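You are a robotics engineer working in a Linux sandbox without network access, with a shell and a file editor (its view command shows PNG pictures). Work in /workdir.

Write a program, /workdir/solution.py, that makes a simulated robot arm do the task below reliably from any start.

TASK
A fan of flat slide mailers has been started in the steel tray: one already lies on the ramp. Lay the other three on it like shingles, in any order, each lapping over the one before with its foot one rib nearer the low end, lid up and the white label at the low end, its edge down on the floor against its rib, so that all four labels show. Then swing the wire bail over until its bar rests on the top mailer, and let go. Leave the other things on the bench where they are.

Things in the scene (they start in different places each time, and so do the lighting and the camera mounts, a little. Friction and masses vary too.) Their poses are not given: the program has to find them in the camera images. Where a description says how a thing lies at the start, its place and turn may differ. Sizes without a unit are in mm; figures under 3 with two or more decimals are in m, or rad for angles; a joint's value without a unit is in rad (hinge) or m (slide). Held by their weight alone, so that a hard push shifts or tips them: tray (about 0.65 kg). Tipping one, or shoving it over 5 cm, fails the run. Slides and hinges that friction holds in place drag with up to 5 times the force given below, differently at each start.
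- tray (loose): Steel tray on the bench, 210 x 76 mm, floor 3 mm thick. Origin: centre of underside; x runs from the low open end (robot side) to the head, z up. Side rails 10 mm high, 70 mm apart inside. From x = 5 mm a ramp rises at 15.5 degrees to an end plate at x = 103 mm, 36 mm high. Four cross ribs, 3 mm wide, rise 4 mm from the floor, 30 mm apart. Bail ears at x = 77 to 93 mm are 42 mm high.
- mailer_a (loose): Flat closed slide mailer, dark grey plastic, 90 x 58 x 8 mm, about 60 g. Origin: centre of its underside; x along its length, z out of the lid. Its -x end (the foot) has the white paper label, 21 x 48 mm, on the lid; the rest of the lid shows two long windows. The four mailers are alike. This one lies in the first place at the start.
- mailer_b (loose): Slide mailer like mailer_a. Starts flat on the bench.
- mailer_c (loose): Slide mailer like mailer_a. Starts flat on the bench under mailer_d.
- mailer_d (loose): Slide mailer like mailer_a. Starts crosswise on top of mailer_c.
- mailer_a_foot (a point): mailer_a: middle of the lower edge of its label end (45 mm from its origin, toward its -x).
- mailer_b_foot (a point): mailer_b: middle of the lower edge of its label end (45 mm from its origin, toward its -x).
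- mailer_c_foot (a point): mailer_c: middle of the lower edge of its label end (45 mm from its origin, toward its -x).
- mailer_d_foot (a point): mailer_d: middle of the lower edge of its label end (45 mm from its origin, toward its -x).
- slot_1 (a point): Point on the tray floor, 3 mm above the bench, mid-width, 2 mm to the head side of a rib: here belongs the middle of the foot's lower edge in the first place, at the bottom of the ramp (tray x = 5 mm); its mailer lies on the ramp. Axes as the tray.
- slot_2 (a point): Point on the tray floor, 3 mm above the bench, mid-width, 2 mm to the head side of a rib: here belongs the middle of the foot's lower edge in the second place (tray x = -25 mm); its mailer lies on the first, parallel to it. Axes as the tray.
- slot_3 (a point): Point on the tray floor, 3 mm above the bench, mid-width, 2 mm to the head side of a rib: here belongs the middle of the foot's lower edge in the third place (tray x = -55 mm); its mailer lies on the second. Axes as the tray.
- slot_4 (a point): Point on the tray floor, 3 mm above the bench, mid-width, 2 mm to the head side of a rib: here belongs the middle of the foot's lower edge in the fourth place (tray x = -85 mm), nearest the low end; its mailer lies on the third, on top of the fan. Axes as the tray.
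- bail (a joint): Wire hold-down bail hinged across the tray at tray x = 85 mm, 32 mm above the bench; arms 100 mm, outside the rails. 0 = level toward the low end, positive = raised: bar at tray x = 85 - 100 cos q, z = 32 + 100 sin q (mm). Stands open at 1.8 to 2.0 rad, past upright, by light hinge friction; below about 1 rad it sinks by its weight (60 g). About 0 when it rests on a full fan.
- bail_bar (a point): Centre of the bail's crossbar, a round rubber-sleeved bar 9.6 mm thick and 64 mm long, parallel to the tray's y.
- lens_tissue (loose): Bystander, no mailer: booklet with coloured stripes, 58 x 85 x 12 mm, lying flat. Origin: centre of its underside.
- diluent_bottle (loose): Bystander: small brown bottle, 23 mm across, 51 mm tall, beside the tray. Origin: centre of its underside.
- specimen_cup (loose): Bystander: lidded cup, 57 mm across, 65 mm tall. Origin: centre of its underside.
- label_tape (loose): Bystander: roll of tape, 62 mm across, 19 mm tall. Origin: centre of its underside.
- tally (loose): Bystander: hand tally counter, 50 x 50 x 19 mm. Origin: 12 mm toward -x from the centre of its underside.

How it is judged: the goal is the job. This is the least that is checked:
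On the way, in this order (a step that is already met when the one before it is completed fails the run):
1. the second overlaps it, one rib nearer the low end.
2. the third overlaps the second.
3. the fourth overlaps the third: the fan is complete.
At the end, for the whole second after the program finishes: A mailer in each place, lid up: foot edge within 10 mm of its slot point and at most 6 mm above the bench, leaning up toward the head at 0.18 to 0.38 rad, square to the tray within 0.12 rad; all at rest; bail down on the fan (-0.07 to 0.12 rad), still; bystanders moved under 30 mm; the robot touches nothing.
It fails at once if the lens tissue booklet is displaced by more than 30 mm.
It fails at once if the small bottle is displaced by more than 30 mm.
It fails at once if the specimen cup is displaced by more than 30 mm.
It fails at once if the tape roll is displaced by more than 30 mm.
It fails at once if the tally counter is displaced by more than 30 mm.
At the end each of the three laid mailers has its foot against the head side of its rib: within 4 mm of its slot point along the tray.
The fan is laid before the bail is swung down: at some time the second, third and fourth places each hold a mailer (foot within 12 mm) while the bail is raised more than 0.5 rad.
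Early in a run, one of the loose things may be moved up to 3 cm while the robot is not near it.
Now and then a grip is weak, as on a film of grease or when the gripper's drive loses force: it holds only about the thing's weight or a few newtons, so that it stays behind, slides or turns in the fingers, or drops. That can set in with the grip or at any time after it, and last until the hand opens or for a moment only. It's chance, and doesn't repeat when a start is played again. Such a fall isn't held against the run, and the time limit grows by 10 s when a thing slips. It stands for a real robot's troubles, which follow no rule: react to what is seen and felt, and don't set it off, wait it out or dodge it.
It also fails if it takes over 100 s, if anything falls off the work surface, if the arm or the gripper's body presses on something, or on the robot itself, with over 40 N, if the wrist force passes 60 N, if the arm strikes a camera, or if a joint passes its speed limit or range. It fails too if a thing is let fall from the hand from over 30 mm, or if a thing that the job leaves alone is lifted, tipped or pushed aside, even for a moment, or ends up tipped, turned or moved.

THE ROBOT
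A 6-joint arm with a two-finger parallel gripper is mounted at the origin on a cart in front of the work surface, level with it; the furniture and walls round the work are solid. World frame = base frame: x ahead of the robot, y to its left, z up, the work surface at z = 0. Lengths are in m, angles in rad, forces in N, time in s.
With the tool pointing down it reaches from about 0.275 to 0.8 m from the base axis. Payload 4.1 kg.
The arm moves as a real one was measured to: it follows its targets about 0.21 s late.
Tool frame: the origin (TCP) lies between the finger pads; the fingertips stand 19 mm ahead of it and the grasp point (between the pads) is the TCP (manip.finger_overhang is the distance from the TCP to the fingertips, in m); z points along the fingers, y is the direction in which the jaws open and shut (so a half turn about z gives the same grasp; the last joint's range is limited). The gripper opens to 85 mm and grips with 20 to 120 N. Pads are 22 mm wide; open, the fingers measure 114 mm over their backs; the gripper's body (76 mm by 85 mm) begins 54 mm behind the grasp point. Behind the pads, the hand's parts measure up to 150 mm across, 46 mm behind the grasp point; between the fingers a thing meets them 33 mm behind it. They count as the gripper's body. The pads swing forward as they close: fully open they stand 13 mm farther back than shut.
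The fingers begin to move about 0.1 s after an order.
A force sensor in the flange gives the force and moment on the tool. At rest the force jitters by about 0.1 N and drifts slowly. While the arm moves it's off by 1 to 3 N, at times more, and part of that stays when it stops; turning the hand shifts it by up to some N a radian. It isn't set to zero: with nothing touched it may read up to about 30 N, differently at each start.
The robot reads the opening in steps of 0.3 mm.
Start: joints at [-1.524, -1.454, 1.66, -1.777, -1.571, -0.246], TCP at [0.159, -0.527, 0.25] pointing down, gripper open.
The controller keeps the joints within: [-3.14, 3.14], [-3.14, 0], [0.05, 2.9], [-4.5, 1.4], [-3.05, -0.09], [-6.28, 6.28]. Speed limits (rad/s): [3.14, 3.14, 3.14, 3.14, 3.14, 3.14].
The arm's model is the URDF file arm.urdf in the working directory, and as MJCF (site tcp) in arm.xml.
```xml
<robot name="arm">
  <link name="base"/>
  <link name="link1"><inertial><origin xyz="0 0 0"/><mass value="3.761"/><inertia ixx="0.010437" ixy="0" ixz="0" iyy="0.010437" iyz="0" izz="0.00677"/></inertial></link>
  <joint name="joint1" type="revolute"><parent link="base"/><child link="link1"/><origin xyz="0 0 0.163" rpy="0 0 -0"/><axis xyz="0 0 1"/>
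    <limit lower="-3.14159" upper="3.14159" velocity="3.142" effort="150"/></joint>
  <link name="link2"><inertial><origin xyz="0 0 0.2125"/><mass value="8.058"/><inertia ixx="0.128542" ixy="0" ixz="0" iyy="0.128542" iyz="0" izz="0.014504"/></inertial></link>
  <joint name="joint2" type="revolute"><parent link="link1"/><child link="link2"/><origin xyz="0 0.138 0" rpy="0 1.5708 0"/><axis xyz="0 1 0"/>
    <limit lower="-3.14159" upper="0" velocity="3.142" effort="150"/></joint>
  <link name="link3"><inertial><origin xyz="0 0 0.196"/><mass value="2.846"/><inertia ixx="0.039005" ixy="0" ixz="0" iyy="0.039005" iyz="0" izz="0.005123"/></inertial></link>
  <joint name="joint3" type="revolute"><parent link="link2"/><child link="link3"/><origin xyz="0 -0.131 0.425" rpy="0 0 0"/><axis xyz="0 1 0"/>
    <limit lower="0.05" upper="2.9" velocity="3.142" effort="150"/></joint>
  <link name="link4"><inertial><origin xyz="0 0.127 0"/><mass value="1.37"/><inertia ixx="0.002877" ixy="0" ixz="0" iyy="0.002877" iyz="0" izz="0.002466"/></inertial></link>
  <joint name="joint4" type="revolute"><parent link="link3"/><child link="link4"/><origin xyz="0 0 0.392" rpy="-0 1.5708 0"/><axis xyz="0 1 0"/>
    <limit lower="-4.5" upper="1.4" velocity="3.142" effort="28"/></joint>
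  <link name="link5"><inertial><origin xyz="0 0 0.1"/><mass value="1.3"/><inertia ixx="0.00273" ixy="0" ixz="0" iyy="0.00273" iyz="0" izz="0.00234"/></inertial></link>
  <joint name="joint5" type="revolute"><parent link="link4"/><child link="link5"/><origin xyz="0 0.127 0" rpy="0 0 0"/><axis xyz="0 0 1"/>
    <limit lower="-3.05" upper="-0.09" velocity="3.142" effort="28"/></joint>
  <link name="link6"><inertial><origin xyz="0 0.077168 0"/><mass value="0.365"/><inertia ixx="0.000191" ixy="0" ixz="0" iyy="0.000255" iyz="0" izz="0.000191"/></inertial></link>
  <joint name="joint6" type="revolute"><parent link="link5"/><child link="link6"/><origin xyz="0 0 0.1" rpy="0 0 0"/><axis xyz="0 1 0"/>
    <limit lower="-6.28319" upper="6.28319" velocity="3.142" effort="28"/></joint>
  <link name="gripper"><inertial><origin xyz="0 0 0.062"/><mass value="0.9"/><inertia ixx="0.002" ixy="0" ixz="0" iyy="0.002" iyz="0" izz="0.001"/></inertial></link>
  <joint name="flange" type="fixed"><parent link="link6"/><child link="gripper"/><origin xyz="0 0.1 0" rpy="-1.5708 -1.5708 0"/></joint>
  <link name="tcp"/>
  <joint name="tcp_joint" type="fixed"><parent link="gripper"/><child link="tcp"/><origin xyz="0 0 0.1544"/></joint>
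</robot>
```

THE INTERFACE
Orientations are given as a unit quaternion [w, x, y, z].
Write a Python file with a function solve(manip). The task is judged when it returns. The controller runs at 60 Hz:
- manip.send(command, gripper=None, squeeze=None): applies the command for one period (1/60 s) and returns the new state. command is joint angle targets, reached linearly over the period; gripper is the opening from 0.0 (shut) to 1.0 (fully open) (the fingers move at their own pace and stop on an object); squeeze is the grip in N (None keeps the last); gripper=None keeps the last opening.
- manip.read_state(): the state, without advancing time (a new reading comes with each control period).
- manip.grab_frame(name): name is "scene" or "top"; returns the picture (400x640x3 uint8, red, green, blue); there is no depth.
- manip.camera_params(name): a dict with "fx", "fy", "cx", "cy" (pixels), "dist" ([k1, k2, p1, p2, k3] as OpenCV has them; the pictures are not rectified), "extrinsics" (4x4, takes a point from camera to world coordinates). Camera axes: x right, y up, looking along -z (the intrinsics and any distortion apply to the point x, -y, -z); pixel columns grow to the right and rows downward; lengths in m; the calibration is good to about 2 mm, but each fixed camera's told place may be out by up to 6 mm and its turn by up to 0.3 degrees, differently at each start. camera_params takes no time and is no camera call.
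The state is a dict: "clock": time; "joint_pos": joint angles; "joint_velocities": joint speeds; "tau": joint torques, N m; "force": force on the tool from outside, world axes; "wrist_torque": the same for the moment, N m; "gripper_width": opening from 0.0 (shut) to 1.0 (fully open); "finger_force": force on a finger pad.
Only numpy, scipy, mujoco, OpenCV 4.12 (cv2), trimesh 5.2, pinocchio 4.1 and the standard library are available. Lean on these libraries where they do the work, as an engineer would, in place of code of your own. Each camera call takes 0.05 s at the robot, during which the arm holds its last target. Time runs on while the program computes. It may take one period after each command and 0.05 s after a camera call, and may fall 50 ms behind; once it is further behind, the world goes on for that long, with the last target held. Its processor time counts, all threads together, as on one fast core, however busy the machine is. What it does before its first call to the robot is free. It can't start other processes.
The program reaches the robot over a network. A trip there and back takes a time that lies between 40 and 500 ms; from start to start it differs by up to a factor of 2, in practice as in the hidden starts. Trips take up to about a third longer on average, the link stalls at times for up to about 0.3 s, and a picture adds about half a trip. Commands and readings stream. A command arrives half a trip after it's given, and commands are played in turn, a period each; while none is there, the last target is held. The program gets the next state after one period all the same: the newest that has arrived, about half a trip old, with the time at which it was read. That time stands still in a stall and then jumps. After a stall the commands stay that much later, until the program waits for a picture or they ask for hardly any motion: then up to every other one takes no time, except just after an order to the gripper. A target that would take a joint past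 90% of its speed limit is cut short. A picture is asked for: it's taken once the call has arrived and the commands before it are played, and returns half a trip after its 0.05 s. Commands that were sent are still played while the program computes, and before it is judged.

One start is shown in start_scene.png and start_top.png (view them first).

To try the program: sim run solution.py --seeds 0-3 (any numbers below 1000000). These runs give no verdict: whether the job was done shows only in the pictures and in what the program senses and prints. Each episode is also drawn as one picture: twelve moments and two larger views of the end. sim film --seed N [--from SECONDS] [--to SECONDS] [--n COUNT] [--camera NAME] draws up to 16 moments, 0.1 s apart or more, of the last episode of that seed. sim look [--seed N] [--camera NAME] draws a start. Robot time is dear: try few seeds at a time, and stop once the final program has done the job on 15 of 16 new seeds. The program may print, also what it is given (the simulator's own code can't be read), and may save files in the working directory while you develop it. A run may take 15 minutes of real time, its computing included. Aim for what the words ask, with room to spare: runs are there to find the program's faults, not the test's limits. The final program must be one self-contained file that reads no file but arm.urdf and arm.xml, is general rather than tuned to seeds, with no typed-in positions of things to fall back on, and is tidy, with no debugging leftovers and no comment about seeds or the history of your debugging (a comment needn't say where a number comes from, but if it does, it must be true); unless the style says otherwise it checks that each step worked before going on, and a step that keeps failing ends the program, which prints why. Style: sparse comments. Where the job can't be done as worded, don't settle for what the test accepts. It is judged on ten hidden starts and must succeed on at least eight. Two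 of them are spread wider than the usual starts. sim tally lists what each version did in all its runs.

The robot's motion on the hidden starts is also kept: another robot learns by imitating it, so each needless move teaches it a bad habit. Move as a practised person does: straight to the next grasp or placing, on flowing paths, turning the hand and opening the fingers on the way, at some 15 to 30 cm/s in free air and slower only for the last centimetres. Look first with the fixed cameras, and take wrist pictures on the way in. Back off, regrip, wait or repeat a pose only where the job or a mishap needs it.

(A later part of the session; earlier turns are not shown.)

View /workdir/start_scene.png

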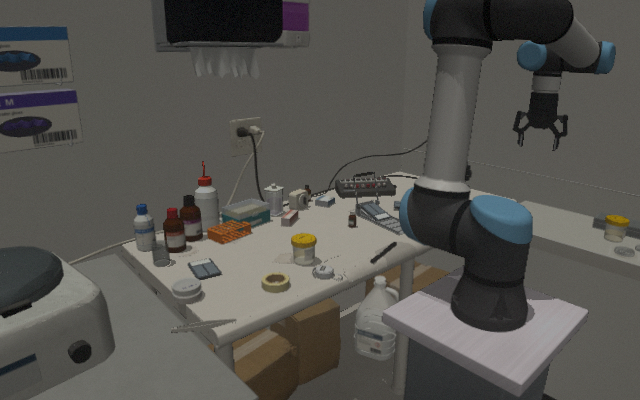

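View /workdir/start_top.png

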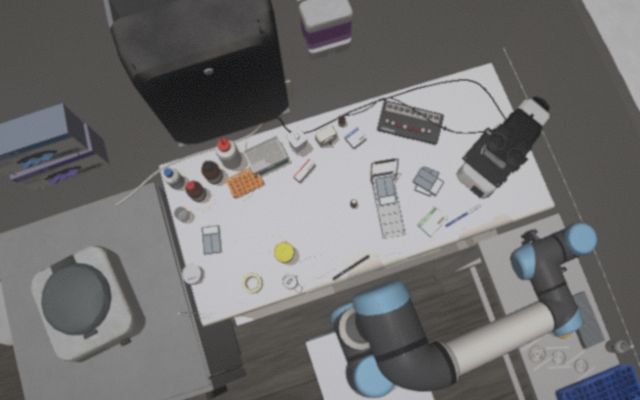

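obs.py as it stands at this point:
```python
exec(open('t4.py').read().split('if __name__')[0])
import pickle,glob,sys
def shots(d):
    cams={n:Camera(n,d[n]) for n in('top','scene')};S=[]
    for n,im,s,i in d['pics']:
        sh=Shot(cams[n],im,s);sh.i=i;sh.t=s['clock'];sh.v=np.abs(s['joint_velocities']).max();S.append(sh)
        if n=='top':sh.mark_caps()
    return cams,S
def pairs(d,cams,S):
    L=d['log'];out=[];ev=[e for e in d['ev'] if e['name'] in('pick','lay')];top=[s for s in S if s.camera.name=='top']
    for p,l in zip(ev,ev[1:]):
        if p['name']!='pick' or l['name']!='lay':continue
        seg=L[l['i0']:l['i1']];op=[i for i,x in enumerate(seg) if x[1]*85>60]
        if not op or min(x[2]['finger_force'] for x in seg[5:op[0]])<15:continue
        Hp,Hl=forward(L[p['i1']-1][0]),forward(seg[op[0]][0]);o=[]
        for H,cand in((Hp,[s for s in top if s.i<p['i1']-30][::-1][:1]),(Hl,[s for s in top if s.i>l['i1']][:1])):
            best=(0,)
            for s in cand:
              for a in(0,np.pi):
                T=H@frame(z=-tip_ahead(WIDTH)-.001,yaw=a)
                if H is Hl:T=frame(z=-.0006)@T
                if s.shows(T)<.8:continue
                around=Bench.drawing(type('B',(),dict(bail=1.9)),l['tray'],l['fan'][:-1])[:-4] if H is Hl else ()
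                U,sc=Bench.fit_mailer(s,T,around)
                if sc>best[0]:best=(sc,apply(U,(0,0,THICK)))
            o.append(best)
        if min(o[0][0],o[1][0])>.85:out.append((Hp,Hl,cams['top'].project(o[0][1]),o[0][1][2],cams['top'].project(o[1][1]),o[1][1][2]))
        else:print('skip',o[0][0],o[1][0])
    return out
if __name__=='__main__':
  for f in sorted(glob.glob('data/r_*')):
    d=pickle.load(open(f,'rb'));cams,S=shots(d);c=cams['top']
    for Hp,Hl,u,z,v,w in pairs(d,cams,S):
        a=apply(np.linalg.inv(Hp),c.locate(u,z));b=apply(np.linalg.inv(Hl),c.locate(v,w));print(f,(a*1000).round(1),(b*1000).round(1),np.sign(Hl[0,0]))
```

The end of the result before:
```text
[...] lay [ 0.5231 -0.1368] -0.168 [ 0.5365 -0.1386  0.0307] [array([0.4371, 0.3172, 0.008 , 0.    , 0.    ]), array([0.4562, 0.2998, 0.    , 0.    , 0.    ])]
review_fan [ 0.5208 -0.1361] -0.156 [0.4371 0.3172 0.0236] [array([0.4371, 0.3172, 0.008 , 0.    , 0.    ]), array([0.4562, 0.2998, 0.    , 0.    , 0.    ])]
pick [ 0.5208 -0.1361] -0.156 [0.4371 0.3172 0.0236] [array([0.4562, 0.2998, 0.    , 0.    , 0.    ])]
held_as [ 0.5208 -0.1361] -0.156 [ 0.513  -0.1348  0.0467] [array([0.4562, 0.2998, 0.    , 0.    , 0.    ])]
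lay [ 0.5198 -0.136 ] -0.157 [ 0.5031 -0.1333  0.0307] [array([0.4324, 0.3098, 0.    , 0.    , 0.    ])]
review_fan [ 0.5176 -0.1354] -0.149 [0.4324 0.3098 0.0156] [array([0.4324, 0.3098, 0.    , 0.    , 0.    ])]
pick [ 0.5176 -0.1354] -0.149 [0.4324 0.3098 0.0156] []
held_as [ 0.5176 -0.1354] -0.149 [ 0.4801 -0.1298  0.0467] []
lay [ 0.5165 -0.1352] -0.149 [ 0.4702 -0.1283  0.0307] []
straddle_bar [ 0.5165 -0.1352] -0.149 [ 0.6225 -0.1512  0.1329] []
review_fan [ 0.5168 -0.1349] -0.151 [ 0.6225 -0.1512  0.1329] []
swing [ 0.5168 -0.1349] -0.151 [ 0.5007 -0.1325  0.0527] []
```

```bash
cd /workdir; cat > probe4.py <<'E'
import numpy as np, cv2
def solve(manip):
    q=manip.read_state()['joint_pos'];g=lambda:cv2.GaussianBlur(cv2.cvtColor(manip.grab_frame('top'),cv2.COLOR_RGB2GRAY).astype(np.float32),(0,0),.7)
    a=g();o=[]
    while manip.read_state()['clock']<7:
        b=g();d=abs(b-a-np.median(b-a))>12;d[:60]=0;d[320:]=0;a=b
        if d.sum()>8:r,c=np.nonzero(d);o.append((round(manip.read_state()['clock'],2),int(d.sum()),int(c.mean()),int(r.mean())))
    print(o)
E
sim run probe4.py --seeds 3-10 | grep -E "^seed.*ran|\["
cat > ba2.py <<'E'
exec(open('obs.py').read().split("if __name__")[0])
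from scipy.optimize import least_squares
from scipy.sparse import lil_matrix
import os
np.set_printoptions(precision=4,suppress=True,linewidth=200)
ALL=[(5,(0,-.0344,.098),.042),(3,(-.0049,-.042,.3934),.042),(4,(0,.128,-.036),.042),(2,(-.009,.04,.4296),.062)]
LM=[(.85,.45),(.30,.45)]
def patch(sh,x,y,h):
    return sh.sample(sh.grey,grid(x+np.arange(-h,h+1e-6,.001),y+np.arange(-h,h+1e-6,.001)))
def collect():
    R={};ref=None
    for f in sorted(glob.glob('data/[cpr]_*')):
        d=pickle.load(open(f,'rb'));key=f[7:];r=R.setdefault(key,dict(p=d['top'],caps=[],pairs=[],lm=None))
        if 'pics' in d:cams,S=shots(d);r['pairs']+=pairs(d,cams,S);c=cams['top'];S=[s for s in S if s.camera is c and s.v<.03]
        else:
            c=Camera('top',d['top']);S=[Shot(c,s['top'],dict(joint_pos=s['q'],gripper_width=1)) for s in d.get('shots',[dict(top=d.get('top_img',[0])[0],q=Q0)])]
            for s in S:s.mark_caps()
        for s in S:
            if any(np.abs(s.q-o[4]).max()<.02 for o in r['caps']):continue
            links=link_frames(s.q);sp=s.rgb[::8,::8].reshape(-1,3).astype(np.float32)+1;white=np.median(sp/sp[:,1:2],0)
            for k,(l,ce,rad) in enumerate(ALL):
                p=apply(links[l],ce);u=s.blue_centre(c.project(p),rad*c.scale(p),white)
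                if u is not None:v=links[l][:3,:3].T@(c.pose[:3,3]-p);r['caps'].append((k,links[l],v/np.linalg.norm(v),u,s.q))
        if r['lm'] is None:
            if ref is None:ref=[patch(S[0],x,y,.022) for x,y in LM]
            r['lm']=[]
            for (x,y),t in zip(LM,ref):
                m=cv2.matchTemplate(patch(S[0],x,y,.037),t,cv2.TM_CCOEFF_NORMED);_,v,_,(i,j)=cv2.minMaxLoc(cv2.resize(m,None,fx=9,fy=9,interpolation=cv2.INTER_CUBIC))
                r['lm'].append(c.project([x+((i-4)/9-15)*.001,y+((j-4)/9-15)*.001,0]))
    return list(R.values())
if __name__=='__main__':
    pickle.dump(collect(),open('data/ba.pkl','wb'))
E
cat > ba3.py <<'E'
exec(open('ba2.py').read().split("if __name__")[0])
R=pickle.load(open('data/ba.pkl','rb'));N=len(R);print(N,sum(len(r['pairs']) for r in R))
SG=[.15,.3,.4,.5]
def camof(r,x,g):
    c=Camera('top',r['p']);c.pose=c.told.copy();c.pose[:3,3]+=.003*x[:3];c.pose[:3,:3]=Rotation.from_rotvec(.0025*x[3:6]).as_matrix()@c.told[:3,:3]
    c.focal=c.focal*(1+g[0]*.003+x[6]*.003);c.dist=c.dist+[g[1]*.01,0,0,0,0];return c
def run(use,sf,sg,sv):
    def part(r,x,G,raw=False):
        c=camof(r,np.r_[x[:6],x[6]*sf],G[:2]*sg);pts=G[2:14].reshape(4,3)*.01;lm=G[14:18].reshape(2,2)*.01;V=G[18:].reshape(4,3,3)*sv
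        C=[o for o in r['caps'] if o[0] in use]
        a=np.array([c.project(apply(o[1],ALL[o[0]][1]+pts[o[0]]+V[o[0]]@(o[2]-VM[o[0]])))-o[3] for o in C])
        l=c.project(np.c_[LM+lm,[0,0]])-r['lm'];p=[]
        for Hp,Hl,u,z,v,w in r['pairs']:
            A=apply(np.linalg.inv(Hp),c.locate(u,z));B=apply(np.linalg.inv(Hl),c.locate(v,w));p.append(np.array([B[0]-A[0],B[1]])*1000*np.sign(Hl[0,0]))
        p=np.array(p).reshape(-1,2)
        if raw:return [o[0] for o in C],a,l,p
        return np.r_[(a/np.array([SG[o[0]] for o in C])[:,None]).ravel(),l.ravel()/.25,p.ravel()/.5,x]
    X=np.zeros((N,7));G=np.zeros(54)
    for it in range(5):
        rows=[];rs=[]
        for i,r in enumerate(R):
            f=part(r,X[i],G);J=np.zeros((len(f),7*N+54))
            for k in range(7):J[:,7*i+k]=(part(r,X[i]+np.eye(7)[k]*.01,G)-f)/.01
            for k in range(54 if sv else 18):J[:,7*N+k]=(part(r,X[i],G+np.eye(54)[k]*.01)-f)/.01
            w=1/np.sqrt(1+(f/2.5)**2) if it>1 else 1+0*f;w[-7:]=1;rows.append(J*w[:,None]);rs.append(f*w)
        rows.append(np.c_[np.zeros((54,7*N)),np.eye(54)]);rs.append(G)
        dx=np.linalg.lstsq(np.vstack(rows),-np.concatenate(rs),rcond=None)[0];X+=dx[:7*N].reshape(N,7);G+=dx[7*N:]
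    o=[part(r,X[i],G,True) for i,r in enumerate(R)];K=np.concatenate([a[0] for a in o]);A=np.vstack([a[1] for a in o])
    print('use',use,'sf',sf,'sg',sg,'sv',sv,'cost',round((np.concatenate(rs)**2).sum()),'intr',G[:2]*sg*[.003,.01],'lm',(LM+G[14:18].reshape(2,2)*.01).ravel())
    for k in use:print('  cap',k,(K==k).sum(),ALL[k][1]+G[2:14].reshape(4,3)[k]*.01,1.48*np.median(abs(A[K==k]),0),A[K==k].std(0))
    P=np.vstack([a[3] for a in o]);print('  lm',np.array([a[2] for a in o]).std(0).ravel(),'pairs',P.mean(0),P.std(0));print('  X',X.mean(0).round(2),X.std(0).round(2))
    return X,G
VM=[np.mean([o[2] for r in R for o in r['caps'] if o[0]==k],0) for k in range(4)]
if __name__=='__main__':
    run([0,1],0,0,0);run([0,1],0,1,0);run([0,1],1,1,0);run([0,1],0,0,.005);run([0,1,2,3],0,1,.005)
E
export OMP_NUM_THREADS=1; python3 ba2.py; python3 ba3.py
```

```text
seed 3: ran (8.51 s)
    []
seed 4: ran (8.41 s)
    []
seed 5: ran (8.5 s)
    []
seed 6: ran (8.47 s)
    []
seed 7: ran (8.4 s)
    []
seed 8: ran (8.36 s)
    []
seed 9: ran (8.57 s)
    []
seed 10: ran (8.47 s)
    []
Traceback (most recent call last):
  File "/workdir/ba2.py", line 1, in <module>
    exec(open('obs.py').read().split("if __name__")[0])
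    ~~~~^^^^^^^^^^^^^^^^^^^^^^^^^^^^^^^^^^^^^^^^^^^^^^^
  File "<string>", line 1
    exec(open('t4.py').read().split('
                                    ^
SyntaxError: unterminated string literal (detected at line 1)
Traceback (most recent call last):
  File "/workdir/ba3.py", line 1, in <module>
    exec(open('ba2.py').read().split("if __name__")[0])
    ~~~~^^^^^^^^^^^^^^^^^^^^^^^^^^^^^^^^^^^^^^^^^^^^^^^
  File "<string>", line 1
    exec(open('obs.py').read().split("
                                     ^
SyntaxError: unterminated string literal (detected at line 1)
```

```bash
cd /workdir; sed -i "s/^if __name__.*/#MAIN\n&/" t4.py obs.py ba2.py ba3.py; sed -i "1s/split(.if __name__.)/split('\\\\n#MAIN')/" obs.py ba2.py ba3.py pv.py; export OMP_NUM_THREADS=1; cat > t6.py <<'E'
exec(open('obs.py').read().split('\n#MAIN')[0])
for f in sorted(glob.glob('data/c_*')):
    d=pickle.load(open(f,'rb'));c=Camera('top',d['top']);S=[Shot(c,s['top'],s['s']) for s in d['shots']]
    for s in S:s.mark_caps()
    b=Bench(S[0]);print(f)
    for s,r in zip(S,d['shots']):
        print('  %.1f'%r['s']['clock'],forward(s.q)[:3,3].round(2),b.fit_tray(s,b.tray,(.005,.005,.05))[0][:2,3].round(3),[(m.T[:2,3].round(3),round(heading(m.T),2)) if s.shows(m.T)>.9 and b.track(m,s) else None for m in b.loose[:2]])
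E
python3 t6.py | sed 's/array//g;s/np.float64//g'; python3 ba2.py; python3 ba3.py;sim film --seed 6 >/dev/null
```

```text
data/c_116820.pkl
  0.5 [ 0.16 -0.53  0.25] [ 0.523 -0.137] [(([ 0.438, -0.254]), (0.09)), (([0.435, 0.317]), (-0.23))]
  2.7 [ 0.33 -0.24  0.18] [ 0.523 -0.137] [None, (([0.435, 0.317]), (-0.23))]
  4.9 [ 0.54 -0.18  0.19] [ 0.524 -0.138] [None, (([0.435, 0.317]), (-0.23))]
  7.0 [ 0.52 -0.02  0.18] [ 0.523 -0.137] [None, (([0.435, 0.317]), (-0.23))]
  9.1 [0.54 0.26 0.15] [ 0.523 -0.137] [(([ 0.412, -0.242]), (0.09)), None]
  11.3 [0.39 0.3  0.14] [ 0.523 -0.137] [(([ 0.412, -0.242]), (0.09)), None]
data/c_124600.pkl
  0.4 [ 0.16 -0.53  0.25] [ 0.487 -0.137] [(([0.415, 0.197]), (2.07)), (([0.542, 0.385]), (1.58))]
  2.4 [ 0.36 -0.26  0.18] [ 0.487 -0.137] [(([0.415, 0.197]), (2.07)), (([0.542, 0.385]), (1.58))]
  4.6 [ 0.53 -0.18  0.19] [ 0.488 -0.137] [(([0.439, 0.195]), (2.07)), (([0.542, 0.385]), (1.58))]
  6.6 [ 0.5  -0.04  0.18] [ 0.486 -0.137] [(([0.439, 0.195]), (2.07)), (([0.542, 0.385]), (1.58))]
  8.7 [0.56 0.24 0.15] [ 0.487 -0.137] [None, (([0.542, 0.385]), (1.58))]
  10.8 [0.41 0.3  0.14] [ 0.487 -0.137] [None, None]
data/c_126483.pkl
  0.5 [ 0.16 -0.53  0.25] [ 0.552 -0.145] [(([ 0.457, -0.297]), (0.71)), (([0.593, 0.321]), (2.74))]
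  2.7 [ 0.37 -0.25  0.22] [ 0.552 -0.145] [None, (([0.593, 0.32 ]), (2.74))]
  4.6 [ 0.58 -0.2   0.2 ] [ 0.552 -0.145] [None, (([0.593, 0.32 ]), (2.74))]
  6.4 [ 0.52 -0.08  0.2 ] [ 0.549 -0.145] [(([ 0.472, -0.286]), (0.71)), (([0.593, 0.32 ]), (2.74))]
  8.7 [0.52 0.28 0.2 ] [ 0.552 -0.145] [(([ 0.472, -0.287]), (0.7)), None]
  10.5 [0.41 0.3  0.2 ] [ 0.552 -0.145] [(([ 0.472, -0.287]), (0.7)), (([0.593, 0.32 ]), (2.74))]
data/c_141531.pkl
  0.3 [ 0.16 -0.53  0.25] [ 0.547 -0.151] [(([ 0.62 , -0.333]), (0.96)), (([ 0.431, -0.373]), (2.89))]
  2.4 [ 0.38 -0.24  0.18] [ 0.547 -0.151] [(([ 0.62 , -0.333]), (0.96)), None]
  4.4 [ 0.58 -0.21  0.19] [ 0.547 -0.151] [None, None]
  6.5 [ 0.49 -0.07  0.18] [ 0.546 -0.151] [(([ 0.606, -0.34 ]), (0.97)), (([ 0.431, -0.373]), (2.89))]
  8.5 [0.55 0.24 0.15] [ 0.547 -0.151] [(([ 0.606, -0.34 ]), (0.97)), (([ 0.431, -0.373]), (2.89))]
  10.5 [0.41 0.33 0.14] [ 0.547 -0.151] [(([ 0.606, -0.34 ]), (0.97)), (([ 0.431, -0.373]), (2.89))]
data/c_141733.pkl
  0.4 [ 0.16 -0.53  0.25] [ 0.477 -0.212] [(([ 0.432, -0.345]), (0.36)), (([ 0.591, -0.338]), (1.3))]
  2.6 [ 0.37 -0.27  0.22] [ 0.477 -0.212] [None, (([ 0.591, -0.338]), (1.3))]
  4.5 [ 0.57 -0.18  0.2 ] [ 0.478 -0.212] [None, None]
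  6.3 [ 0.49 -0.08  0.2 ] [ 0.477 -0.212] [(([ 0.452, -0.353]), (0.37)), (([ 0.591, -0.338]), (1.3))]
  8.5 [0.56 0.26 0.2 ] [ 0.477 -0.212] [(([ 0.452, -0.353]), (0.37)), (([ 0.591, -0.338]), (1.3))]
  10.4 [0.4 0.3 0.2] [ 0.477 -0.212] [(([ 0.452, -0.353]), (0.37)), (([ 0.591, -0.338]), (1.3))]
data/c_142401.pkl
  0.3 [ 0.16 -0.53  0.25] [ 0.486 -0.138] [(([ 0.532, -0.324]), (-1.62)), (([ 0.387, -0.309]), (2.15))]
  2.5 [ 0.38 -0.23  0.18] [ 0.486 -0.138] [None, None]
  4.6 [ 0.56 -0.22  0.19] [ 0.486 -0.139] [None, None]
  6.7 [ 0.49 -0.07  0.18] [ 0.483 -0.135] [(([ 0.55 , -0.333]), (-1.62)), None]
  8.8 [0.53 0.25 0.15] [ 0.486 -0.138] [(([ 0.55 , -0.333]), (-1.62)), (([ 0.387, -0.309]), (2.16))]
  10.8 [0.42 0.31 0.14] [ 0.486 -0.138] [(([ 0.55 , -0.333]), (-1.62)), (([ 0.387, -0.309]), (2.15))]
skip 0.9858171995978283 0
skip 0.9799975908943994 0.7491867758681997
20 13
use [0, 1] sf 0 sg 0 sv 0 cost 599 intr [-0. -0.] lm [0.8541 0.4482 0.3029 0.4504]
  cap 0 100 [ 0.0012 -0.0357  0.0989] [0.1734 0.1712] [0.241  0.1658]
  cap 1 100 [-0.0047 -0.0443  0.3947] [0.3488 0.4484] [0.4589 0.4572]
  lm [0.2007 0.0977 0.251  0.1406] pairs [0.0418 0.5478] [0.3361 0.611 ]
  X [ 0.1  -0.01 -0.74 -0.36 -0.08 -0.07  0.  ] [0.63 0.58 0.87 0.82 0.81 0.91 0.  ]
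use [0, 1] sf 0 sg 1 sv 0 cost 580 intr [0.0035 0.0016] lm [0.8524 0.4467 0.3027 0.4491]
  cap 0 100 [ 0.0013 -0.0347  0.0983] [0.1774 0.1587] [0.2269 0.1645]
  cap 1 100 [-0.0045 -0.0441  0.3938] [0.3148 0.4161] [0.4467 0.4461]
  lm [0.1915 0.0994 0.2504 0.1432] pairs [-0.196   0.6168] [0.5595 0.7356]
  X [-0.25  0.04 -0.1  -0.39 -0.04 -0.08  0.  ] [0.65 0.52 0.84 0.79 0.85 0.93 0.  ]
use [0, 1] sf 1 sg 1 sv 0 cost 572 intr [0.0034 0.0014] lm [0.8524 0.4467 0.3027 0.4491]
  cap 0 100 [ 0.0013 -0.0347  0.0983] [0.1734 0.1588] [0.227  0.1651]
  cap 1 100 [-0.0045 -0.0441  0.3938] [0.315  0.4177] [0.4481 0.445 ]
  lm [0.1698 0.1072 0.2391 0.1464] pairs [-0.1897  0.5957] [0.5634 0.6916]
  X [-0.25  0.04 -0.1  -0.38 -0.05 -0.08  0.06] [0.61 0.49 0.43 0.83 0.86 0.92 0.41]
use [0, 1] sf 0 sg 0 sv 0.005 cost 375 intr [ 0. -0.] lm [0.8543 0.4478 0.303  0.4502]
  cap 0 100 [ 0.0012 -0.0335  0.0998] [0.1302 0.1299] [0.135  0.1554]
  cap 1 100 [-0.0093 -0.044   0.39  ] [0.1702 0.2819] [0.1933 0.2861]
  lm [0.1681 0.0999 0.2171 0.1386] pairs [0.0382 0.3471] [0.3653 0.5715]
  X [ 0.19  0.02 -0.55 -0.43 -0.   -0.17 -0.  ] [0.57 0.57 0.84 0.71 0.8  0.91 0.  ]
use [0, 1, 2, 3] sf 0 sg 1 sv 0.005 cost 772 intr [0.0026 0.0015] lm [0.853  0.4465 0.3028 0.4489]
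  cap 0 100 [ 0.0012 -0.0335  0.0992] [0.136  0.1327] [0.1349 0.1508]
  cap 1 100 [-0.009  -0.0439  0.3898] [0.1719 0.3032] [0.1906 0.2913]
  cap 2 100 [-0.0048  0.1288 -0.0358] [0.2475 0.2797] [0.3079 0.3114]
  cap 3 71 [-0.0077  0.0386  0.4363] [0.969  0.8962] [1.0066 1.1626]
  lm [0.1456 0.1047 0.2151 0.1371] pairs [-0.0822  0.31  ] [0.6021 0.5909]
  X [-0.13 -0.2  -0.06 -0.33 -0.01 -0.16 -0.  ] [0.59 0.84 0.83 0.79 0.8  0.94 0.  ]
```

```bash
cd /workdir; export OMP_NUM_THREADS=1; cat > t7.py <<'E'
exec(open('obs.py').read().split('\n#MAIN')[0])
for f in sorted(glob.glob('data/r_*')):
    d=pickle.load(open(f,'rb'));cams,S=shots(d);S=[s for s in S if s.camera.name=='top'];b=Bench(S[0]);print(f)
    for s in S[:2]:
        print('  %.1f'%s.t,forward(s.q)[:3,3].round(2),[m.T[:2,3].round(3) if s.shows(m.T)>.9 and b.track(m,s) else None for m in b.loose[:2]])
E
python3 t7.py | sed 's/array//g'
cat part[1-4].py > probe5.py; cat >> probe5.py <<'E'
def solve(manip):
    j=Job(manip);m=j.bench.loose[0];a=j.arm;T0=m.T.copy();print(T0[:2,3].round(3));o=[]
    goal=np.r_[.36,-.2,.2,0,0,a.pose[5]] if T0[1,3]>0 else np.r_[.25,-.45,.2,0,0,a.pose[5]]
    for k in range(36):
        if k<12:a.wait(.05)
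        else:a.follow(a.pose+(goal-a.pose)*.12*ease(ticks(.1),0,.1)*(.3 if T0[1,3]>0 else 1))
        s=j.picture(j.top);ok=j.bench.track(m,s);o.append('%.1f:%.2f:%s'%(a.state['clock'],np.linalg.norm(forward(s.q)[:3,3]-T0[:3,3]),'%.0f'%(1000*distance(m.T,T0)) if ok else '-'))
    print(*o)
E
sim run probe5.py --seeds 3,4,6 | grep -v drawn
```

```text
data/r_116820.pkl
  0.1 [ 0.16 -0.53  0.25] [([ 0.439, -0.254]), ([0.435, 0.316])]
  2.7 [ 0.35 -0.34  0.11] [([ 0.439, -0.254]), ([0.435, 0.317])]
data/r_126483.pkl
  0.2 [ 0.16 -0.53  0.25] [([ 0.457, -0.297]), ([0.592, 0.32 ])]
  2.6 [ 0.33 -0.37  0.12] [([ 0.472, -0.287]), ([0.592, 0.32 ])]
data/r_140211.pkl
  0.1 [ 0.16 -0.53  0.25] [([ 0.387, -0.362]), ([0.574, 0.359])]
  2.1 [ 0.27 -0.39  0.12] [([ 0.387, -0.362]), ([0.574, 0.359])]
data/r_140435.pkl
  0.2 [ 0.16 -0.53  0.25] [([0.559, 0.249]), ([0.427, 0.318])]
  4.1 [0.49 0.12 0.12] [([0.562, 0.232]), ([0.428, 0.318])]
data/r_141733.pkl
  0.2 [ 0.16 -0.53  0.25] [([ 0.432, -0.344]), ([ 0.592, -0.338])]
  2.6 [ 0.32 -0.37  0.11] [([ 0.453, -0.352]), ([ 0.592, -0.338])]
data/r_142401.pkl
  0.1 [ 0.16 -0.53  0.25] [([ 0.533, -0.324]), ([ 0.388, -0.309])]
  2.4 [ 0.3  -0.39  0.11] [([ 0.533, -0.324]), ([ 0.388, -0.309])]
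seed 3: ran (13.78 s, 0.39 s of it while the program computed)
  peaks (forces smoothed over 0.04 s; joint_speed as a share of its limit): {'wrist_N': 0.86, 'joint_speed': 0.04}
  printed:
    [ 0.433 -0.344]
    0.8:0.41:0 1.1:0.41:0 1.4:0.41:0 1.7:0.41:0 2.0:0.41:0 2.3:0.41:0 2.6:0.41:0 2.9:0.41:0 3.2:0.41:0 3.5:0.41:0 3.8:0.41:0 4.0:0.41:0 4.4:0.41:0 4.8:0.39:0 5.1:0.38:0 5.5:0.37:0 5.8:0.36:0 6.2:0.35:0 6.5:0.34:22 6.9:0.34:22 7.2:0.33:22 7.6:0.33:22 7.9:0.32:22 8.3:0.32:22 8.6:0.32:22 8.9:0.31:22 9.3:0.31:22 9.7:0.31:22 10.0:0.31:22 10.3:0.30:22 10.7:0.30:22 11.0:0.30:22 11.4:0.30:22 11.8:0.30:22 12.1:0.30:22 12.4:0.30:22
seed 4: ran (11.77 s, 0.43 s of it while the program computed)
  peaks (forces smoothed over 0.04 s; joint_speed as a share of its limit): {'wrist_N': 0.98, 'joint_speed': 0.04}
  printed:
    [ 0.534 -0.325]
    0.8:0.49:0 1.1:0.49:0 1.3:0.49:0 1.5:0.49:0 1.8:0.49:0 2.0:0.49:0 2.2:0.49:0 2.5:0.49:0 2.7:0.49:0 3.0:0.49:0 3.2:0.49:0 3.4:0.49:0 3.7:0.49:0 4.0:0.48:0 4.4:0.46:0 4.7:0.45:0 5.0:0.44:0 5.2:0.43:0 5.5:0.42:0 5.8:0.42:0 6.1:0.41:0 6.4:0.41:0 6.7:0.40:20 7.0:0.40:20 7.3:0.39:20 7.6:0.39:20 7.8:0.39:20 8.2:0.39:20 8.4:0.38:20 8.7:0.38:20 9.0:0.38:20 9.3:0.38:20 9.6:0.38:20 9.9:0.38:20 10.1:0.38:20 10.4:0.38:20
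seed 6: ran (12.2 s, 0.42 s of it while the program computed)
  peaks (forces smoothed over 0.04 s; joint_speed as a share of its limit): {'wrist_N': 0.77, 'joint_speed': 0.04}
  printed:
    [0.418 0.203]
    0.8:0.81:0 1.2:0.81:0 1.5:0.81:0 1.7:0.81:0 2.0:0.81:0 2.2:0.81:0 2.4:0.81:0 2.7:0.81:0 2.9:0.81:0 3.1:0.81:0 3.4:0.81:0 3.6:0.81:0 4.0:0.81:0 4.2:0.79:0 4.5:0.78:0 4.8:0.77:0 5.2:0.76:0 5.5:0.75:0 5.7:0.74:0 6.0:0.73:0 6.3:0.72:0 6.6:0.71:0 6.9:0.70:24 7.2:0.69:24 7.5:0.68:24 7.8:0.67:24 8.1:0.66:24 8.4:0.65:24 8.7:0.65:24 9.0:0.64:24 9.3:0.63:24 9.6:0.63:24 9.9:0.62:24 10.2:0.61:24 10.5:0.61:24 10.8:0.60:24
3 run
```

```bash
cd /workdir; export OMP_NUM_THREADS=1; cat > ba4.py <<'E'
exec(open('ba3.py').read().split('\n#MAIN')[0])
def online(G,use,sv,sg):
    pts=G[2:14].reshape(4,3)*.01;V=G[18:].reshape(4,3,3)*sv;lm=LM+G[14:18].reshape(2,2)*.01
    for nshot in(1,3,99):
        P=[];Lm=[]
        for r in R:
            c=Camera('top',r['p']);qs=[]
            for o in r['caps']:
                if not any((o[4]==q).all() for q in qs):qs.append(o[4])
                if len(qs)<=nshot and o[0] in use:c.marks.append((apply(o[1],ALL[o[0]][1]+pts[o[0]]+V[o[0]]@(o[2]-VM[o[0]])),o[3],sg[o[0]]))
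            c.calibrate()
            if nshot==1 or len(qs)>2:Lm.append([(c.locate(u,0)[:2]-l)*1000 for u,l in zip(r['lm'],lm)])
            for Hp,Hl,u,z,v,w in r['pairs']:
                A=apply(np.linalg.inv(Hp),c.locate(u,z));B=apply(np.linalg.inv(Hl),c.locate(v,w));P.append(np.array([B[0]-A[0],B[1]])*1000*np.sign(Hl[0,0]))
        print('   n',nshot,'lm',np.mean(Lm,0).ravel().round(1),np.std(Lm,0).ravel().round(1),'pairs',np.mean(P,0).round(2),np.std(P,0).round(2))
for use,sv,sg in(([0],0,[.2]),([0,1],0,[.2,.6]),([0,1],.005,[.15,.3]),([0,1,2],.005,[.15,.3,.35])):
    SG[:len(sg)]=sg;X,G=run(use,0,0,sv);online(G,use,sv,sg)
    if sv:print(VM[:3],G[18:].reshape(4,3,3)[:3]*sv)
E
python3 ba4.py
```

```text
20 13
use [0] sf 0 sg 0 sv 0 cost 245 intr [ 0. -0.] lm [0.8541 0.4484 0.3025 0.4503]
  cap 0 100 [ 0.001  -0.0371  0.0991] [0.2008 0.1336] [0.244  0.1602]
  lm [0.1737 0.0913 0.1986 0.1353] pairs [0.0693 0.3207] [0.334  0.5001]
  X [ 0.17 -0.17 -0.32 -0.34  0.02  0.19 -0.  ] [0.55 0.56 0.82 0.71 0.77 0.86 0.  ]
   n 1 lm [1.2 0.9 0.6 1.1] [2.7 2.7 2.6 1.8] pairs [0.76 0.5 ] [1.27 0.8 ]
   n 3 lm [0.2 0.2 0.1 0.4] [1.5 1.3 1.  1.1] pairs [0.04 0.73] [0.55 0.62]
   n 99 lm [-0.1 -0.2 -0.1 -0.1] [1.1 0.9 0.8 1. ] pairs [0.1  0.53] [0.66 0.91]
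use [0, 1] sf 0 sg 0 sv 0 cost 370 intr [-0.  0.] lm [0.8542 0.4483 0.3028 0.4504]
  cap 0 100 [ 0.0012 -0.0364  0.0991] [0.2099 0.167 ] [0.243 0.163]
  cap 1 100 [-0.005  -0.0445  0.3948] [0.3965 0.5154] [0.479  0.5118]
  lm [0.1837 0.0885 0.2141 0.1333] pairs [0.0696 0.396 ] [0.3129 0.5196]
  X [ 0.13 -0.12 -0.47 -0.33 -0.04  0.01  0.  ] [0.57 0.55 0.82 0.76 0.78 0.88 0.  ]
   n 1 lm [1.  2.  0.1 1.9] [2.5 2.6 2.3 1.7] pairs [0.37 1.1 ] [0.88 0.83]
   n 3 lm [ 0.1  0.1 -0.   0.3] [1.5 1.3 1.1 1.1] pairs [0.01 0.71] [0.53 0.61]
   n 99 lm [-0.1 -0.3 -0.  -0.3] [1.  0.9 0.8 1. ] pairs [0.12 0.69] [0.64 0.9 ]
use [0, 1] sf 0 sg 0 sv 0.005 cost 375 intr [ 0. -0.] lm [0.8543 0.4478 0.303  0.4502]
  cap 0 100 [ 0.0012 -0.0335  0.0998] [0.1302 0.1299] [0.135  0.1554]
  cap 1 100 [-0.0093 -0.044   0.39  ] [0.1702 0.2819] [0.1933 0.2861]
  lm [0.1681 0.0999 0.2171 0.1386] pairs [0.0382 0.3471] [0.3653 0.5715]
  X [ 0.19  0.02 -0.55 -0.43 -0.   -0.17 -0.  ] [0.57 0.57 0.84 0.71 0.8  0.91 0.  ]
   n 1 lm [1.6 1.6 0.7 1.7] [2.  2.3 1.9 1.6] pairs [0.67 0.81] [0.95 0.84]
   n 3 lm [0.2 0.3 0.  0.4] [1.5 1.2 1.1 1.1] pairs [-0.    0.66] [0.55 0.65]
   n 99 lm [-0.3 -0.5 -0.1 -0.4] [1.  0.9 0.8 1.1] pairs [0.07 0.5 ] [0.67 0.9 ]
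[array([-0.005, -0.944, -0.29 ]), array([-0.691 ,  0.106 , -0.6872]), array([-0.9696, -0.0148, -0.1959])] [[[ 0.0022  0.0031 -0.0013]
  [-0.0057  0.0005  0.0027]
  [ 0.0016  0.0031 -0.0025]]

 [[-0.0015 -0.0038 -0.0018]
  [-0.0041 -0.0083  0.0054]
  [-0.0058  0.0052  0.0088]]

 [[ 0.      0.      0.    ]
  [ 0.     -0.     -0.    ]
  [ 0.      0.      0.    ]]]
use [0, 1, 2] sf 0 sg 0 sv 0.005 cost 507 intr [-0.  0.] lm [0.8543 0.4479 0.3029 0.4502]
  cap 0 100 [ 0.0011 -0.0341  0.0997] [0.1319 0.1365] [0.134  0.1529]
  cap 1 100 [-0.0096 -0.044   0.3898] [0.1737 0.3011] [0.2033 0.2939]
  cap 2 100 [-0.0047  0.1289 -0.0353] [0.273  0.2717] [0.3119 0.2969]
  lm [0.1579 0.1046 0.2103 0.1396] pairs [0.0597 0.3496] [0.3814 0.5717]
  X [ 0.17 -0.02 -0.46 -0.42 -0.   -0.13  0.  ] [0.56 0.57 0.85 0.71 0.78 0.92 0.  ]
   n 1 lm [1.5 1.2 0.7 1.3] [2.  2.6 1.9 1.7] pairs [0.67 0.4 ] [1.07 0.79]
   n 3 lm [0.2 0.3 0.  0.4] [1.5 1.1 1.2 1. ] pairs [0.04 0.6 ] [0.57 0.64]
   n 99 lm [-0.3 -0.4 -0.1 -0.3] [1.  0.9 0.8 1.1] pairs [0.1  0.53] [0.7  0.91]
[array([-0.005, -0.944, -0.29 ]), array([-0.691 ,  0.106 , -0.6872]), array([-0.9696, -0.0148, -0.1959])] [[[ 0.002   0.0033 -0.0013]
  [-0.0063  0.0002  0.004 ]
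  [ 0.0011  0.0031 -0.0021]]

 [[-0.0013 -0.0042 -0.0021]
  [-0.0041 -0.009   0.0055]
  [-0.0061  0.0058  0.0093]]

 [[ 0.0036  0.0007 -0.0175]
  [-0.0016  0.0037  0.0046]
  [-0.0074 -0.0049 -0.0081]]]
```

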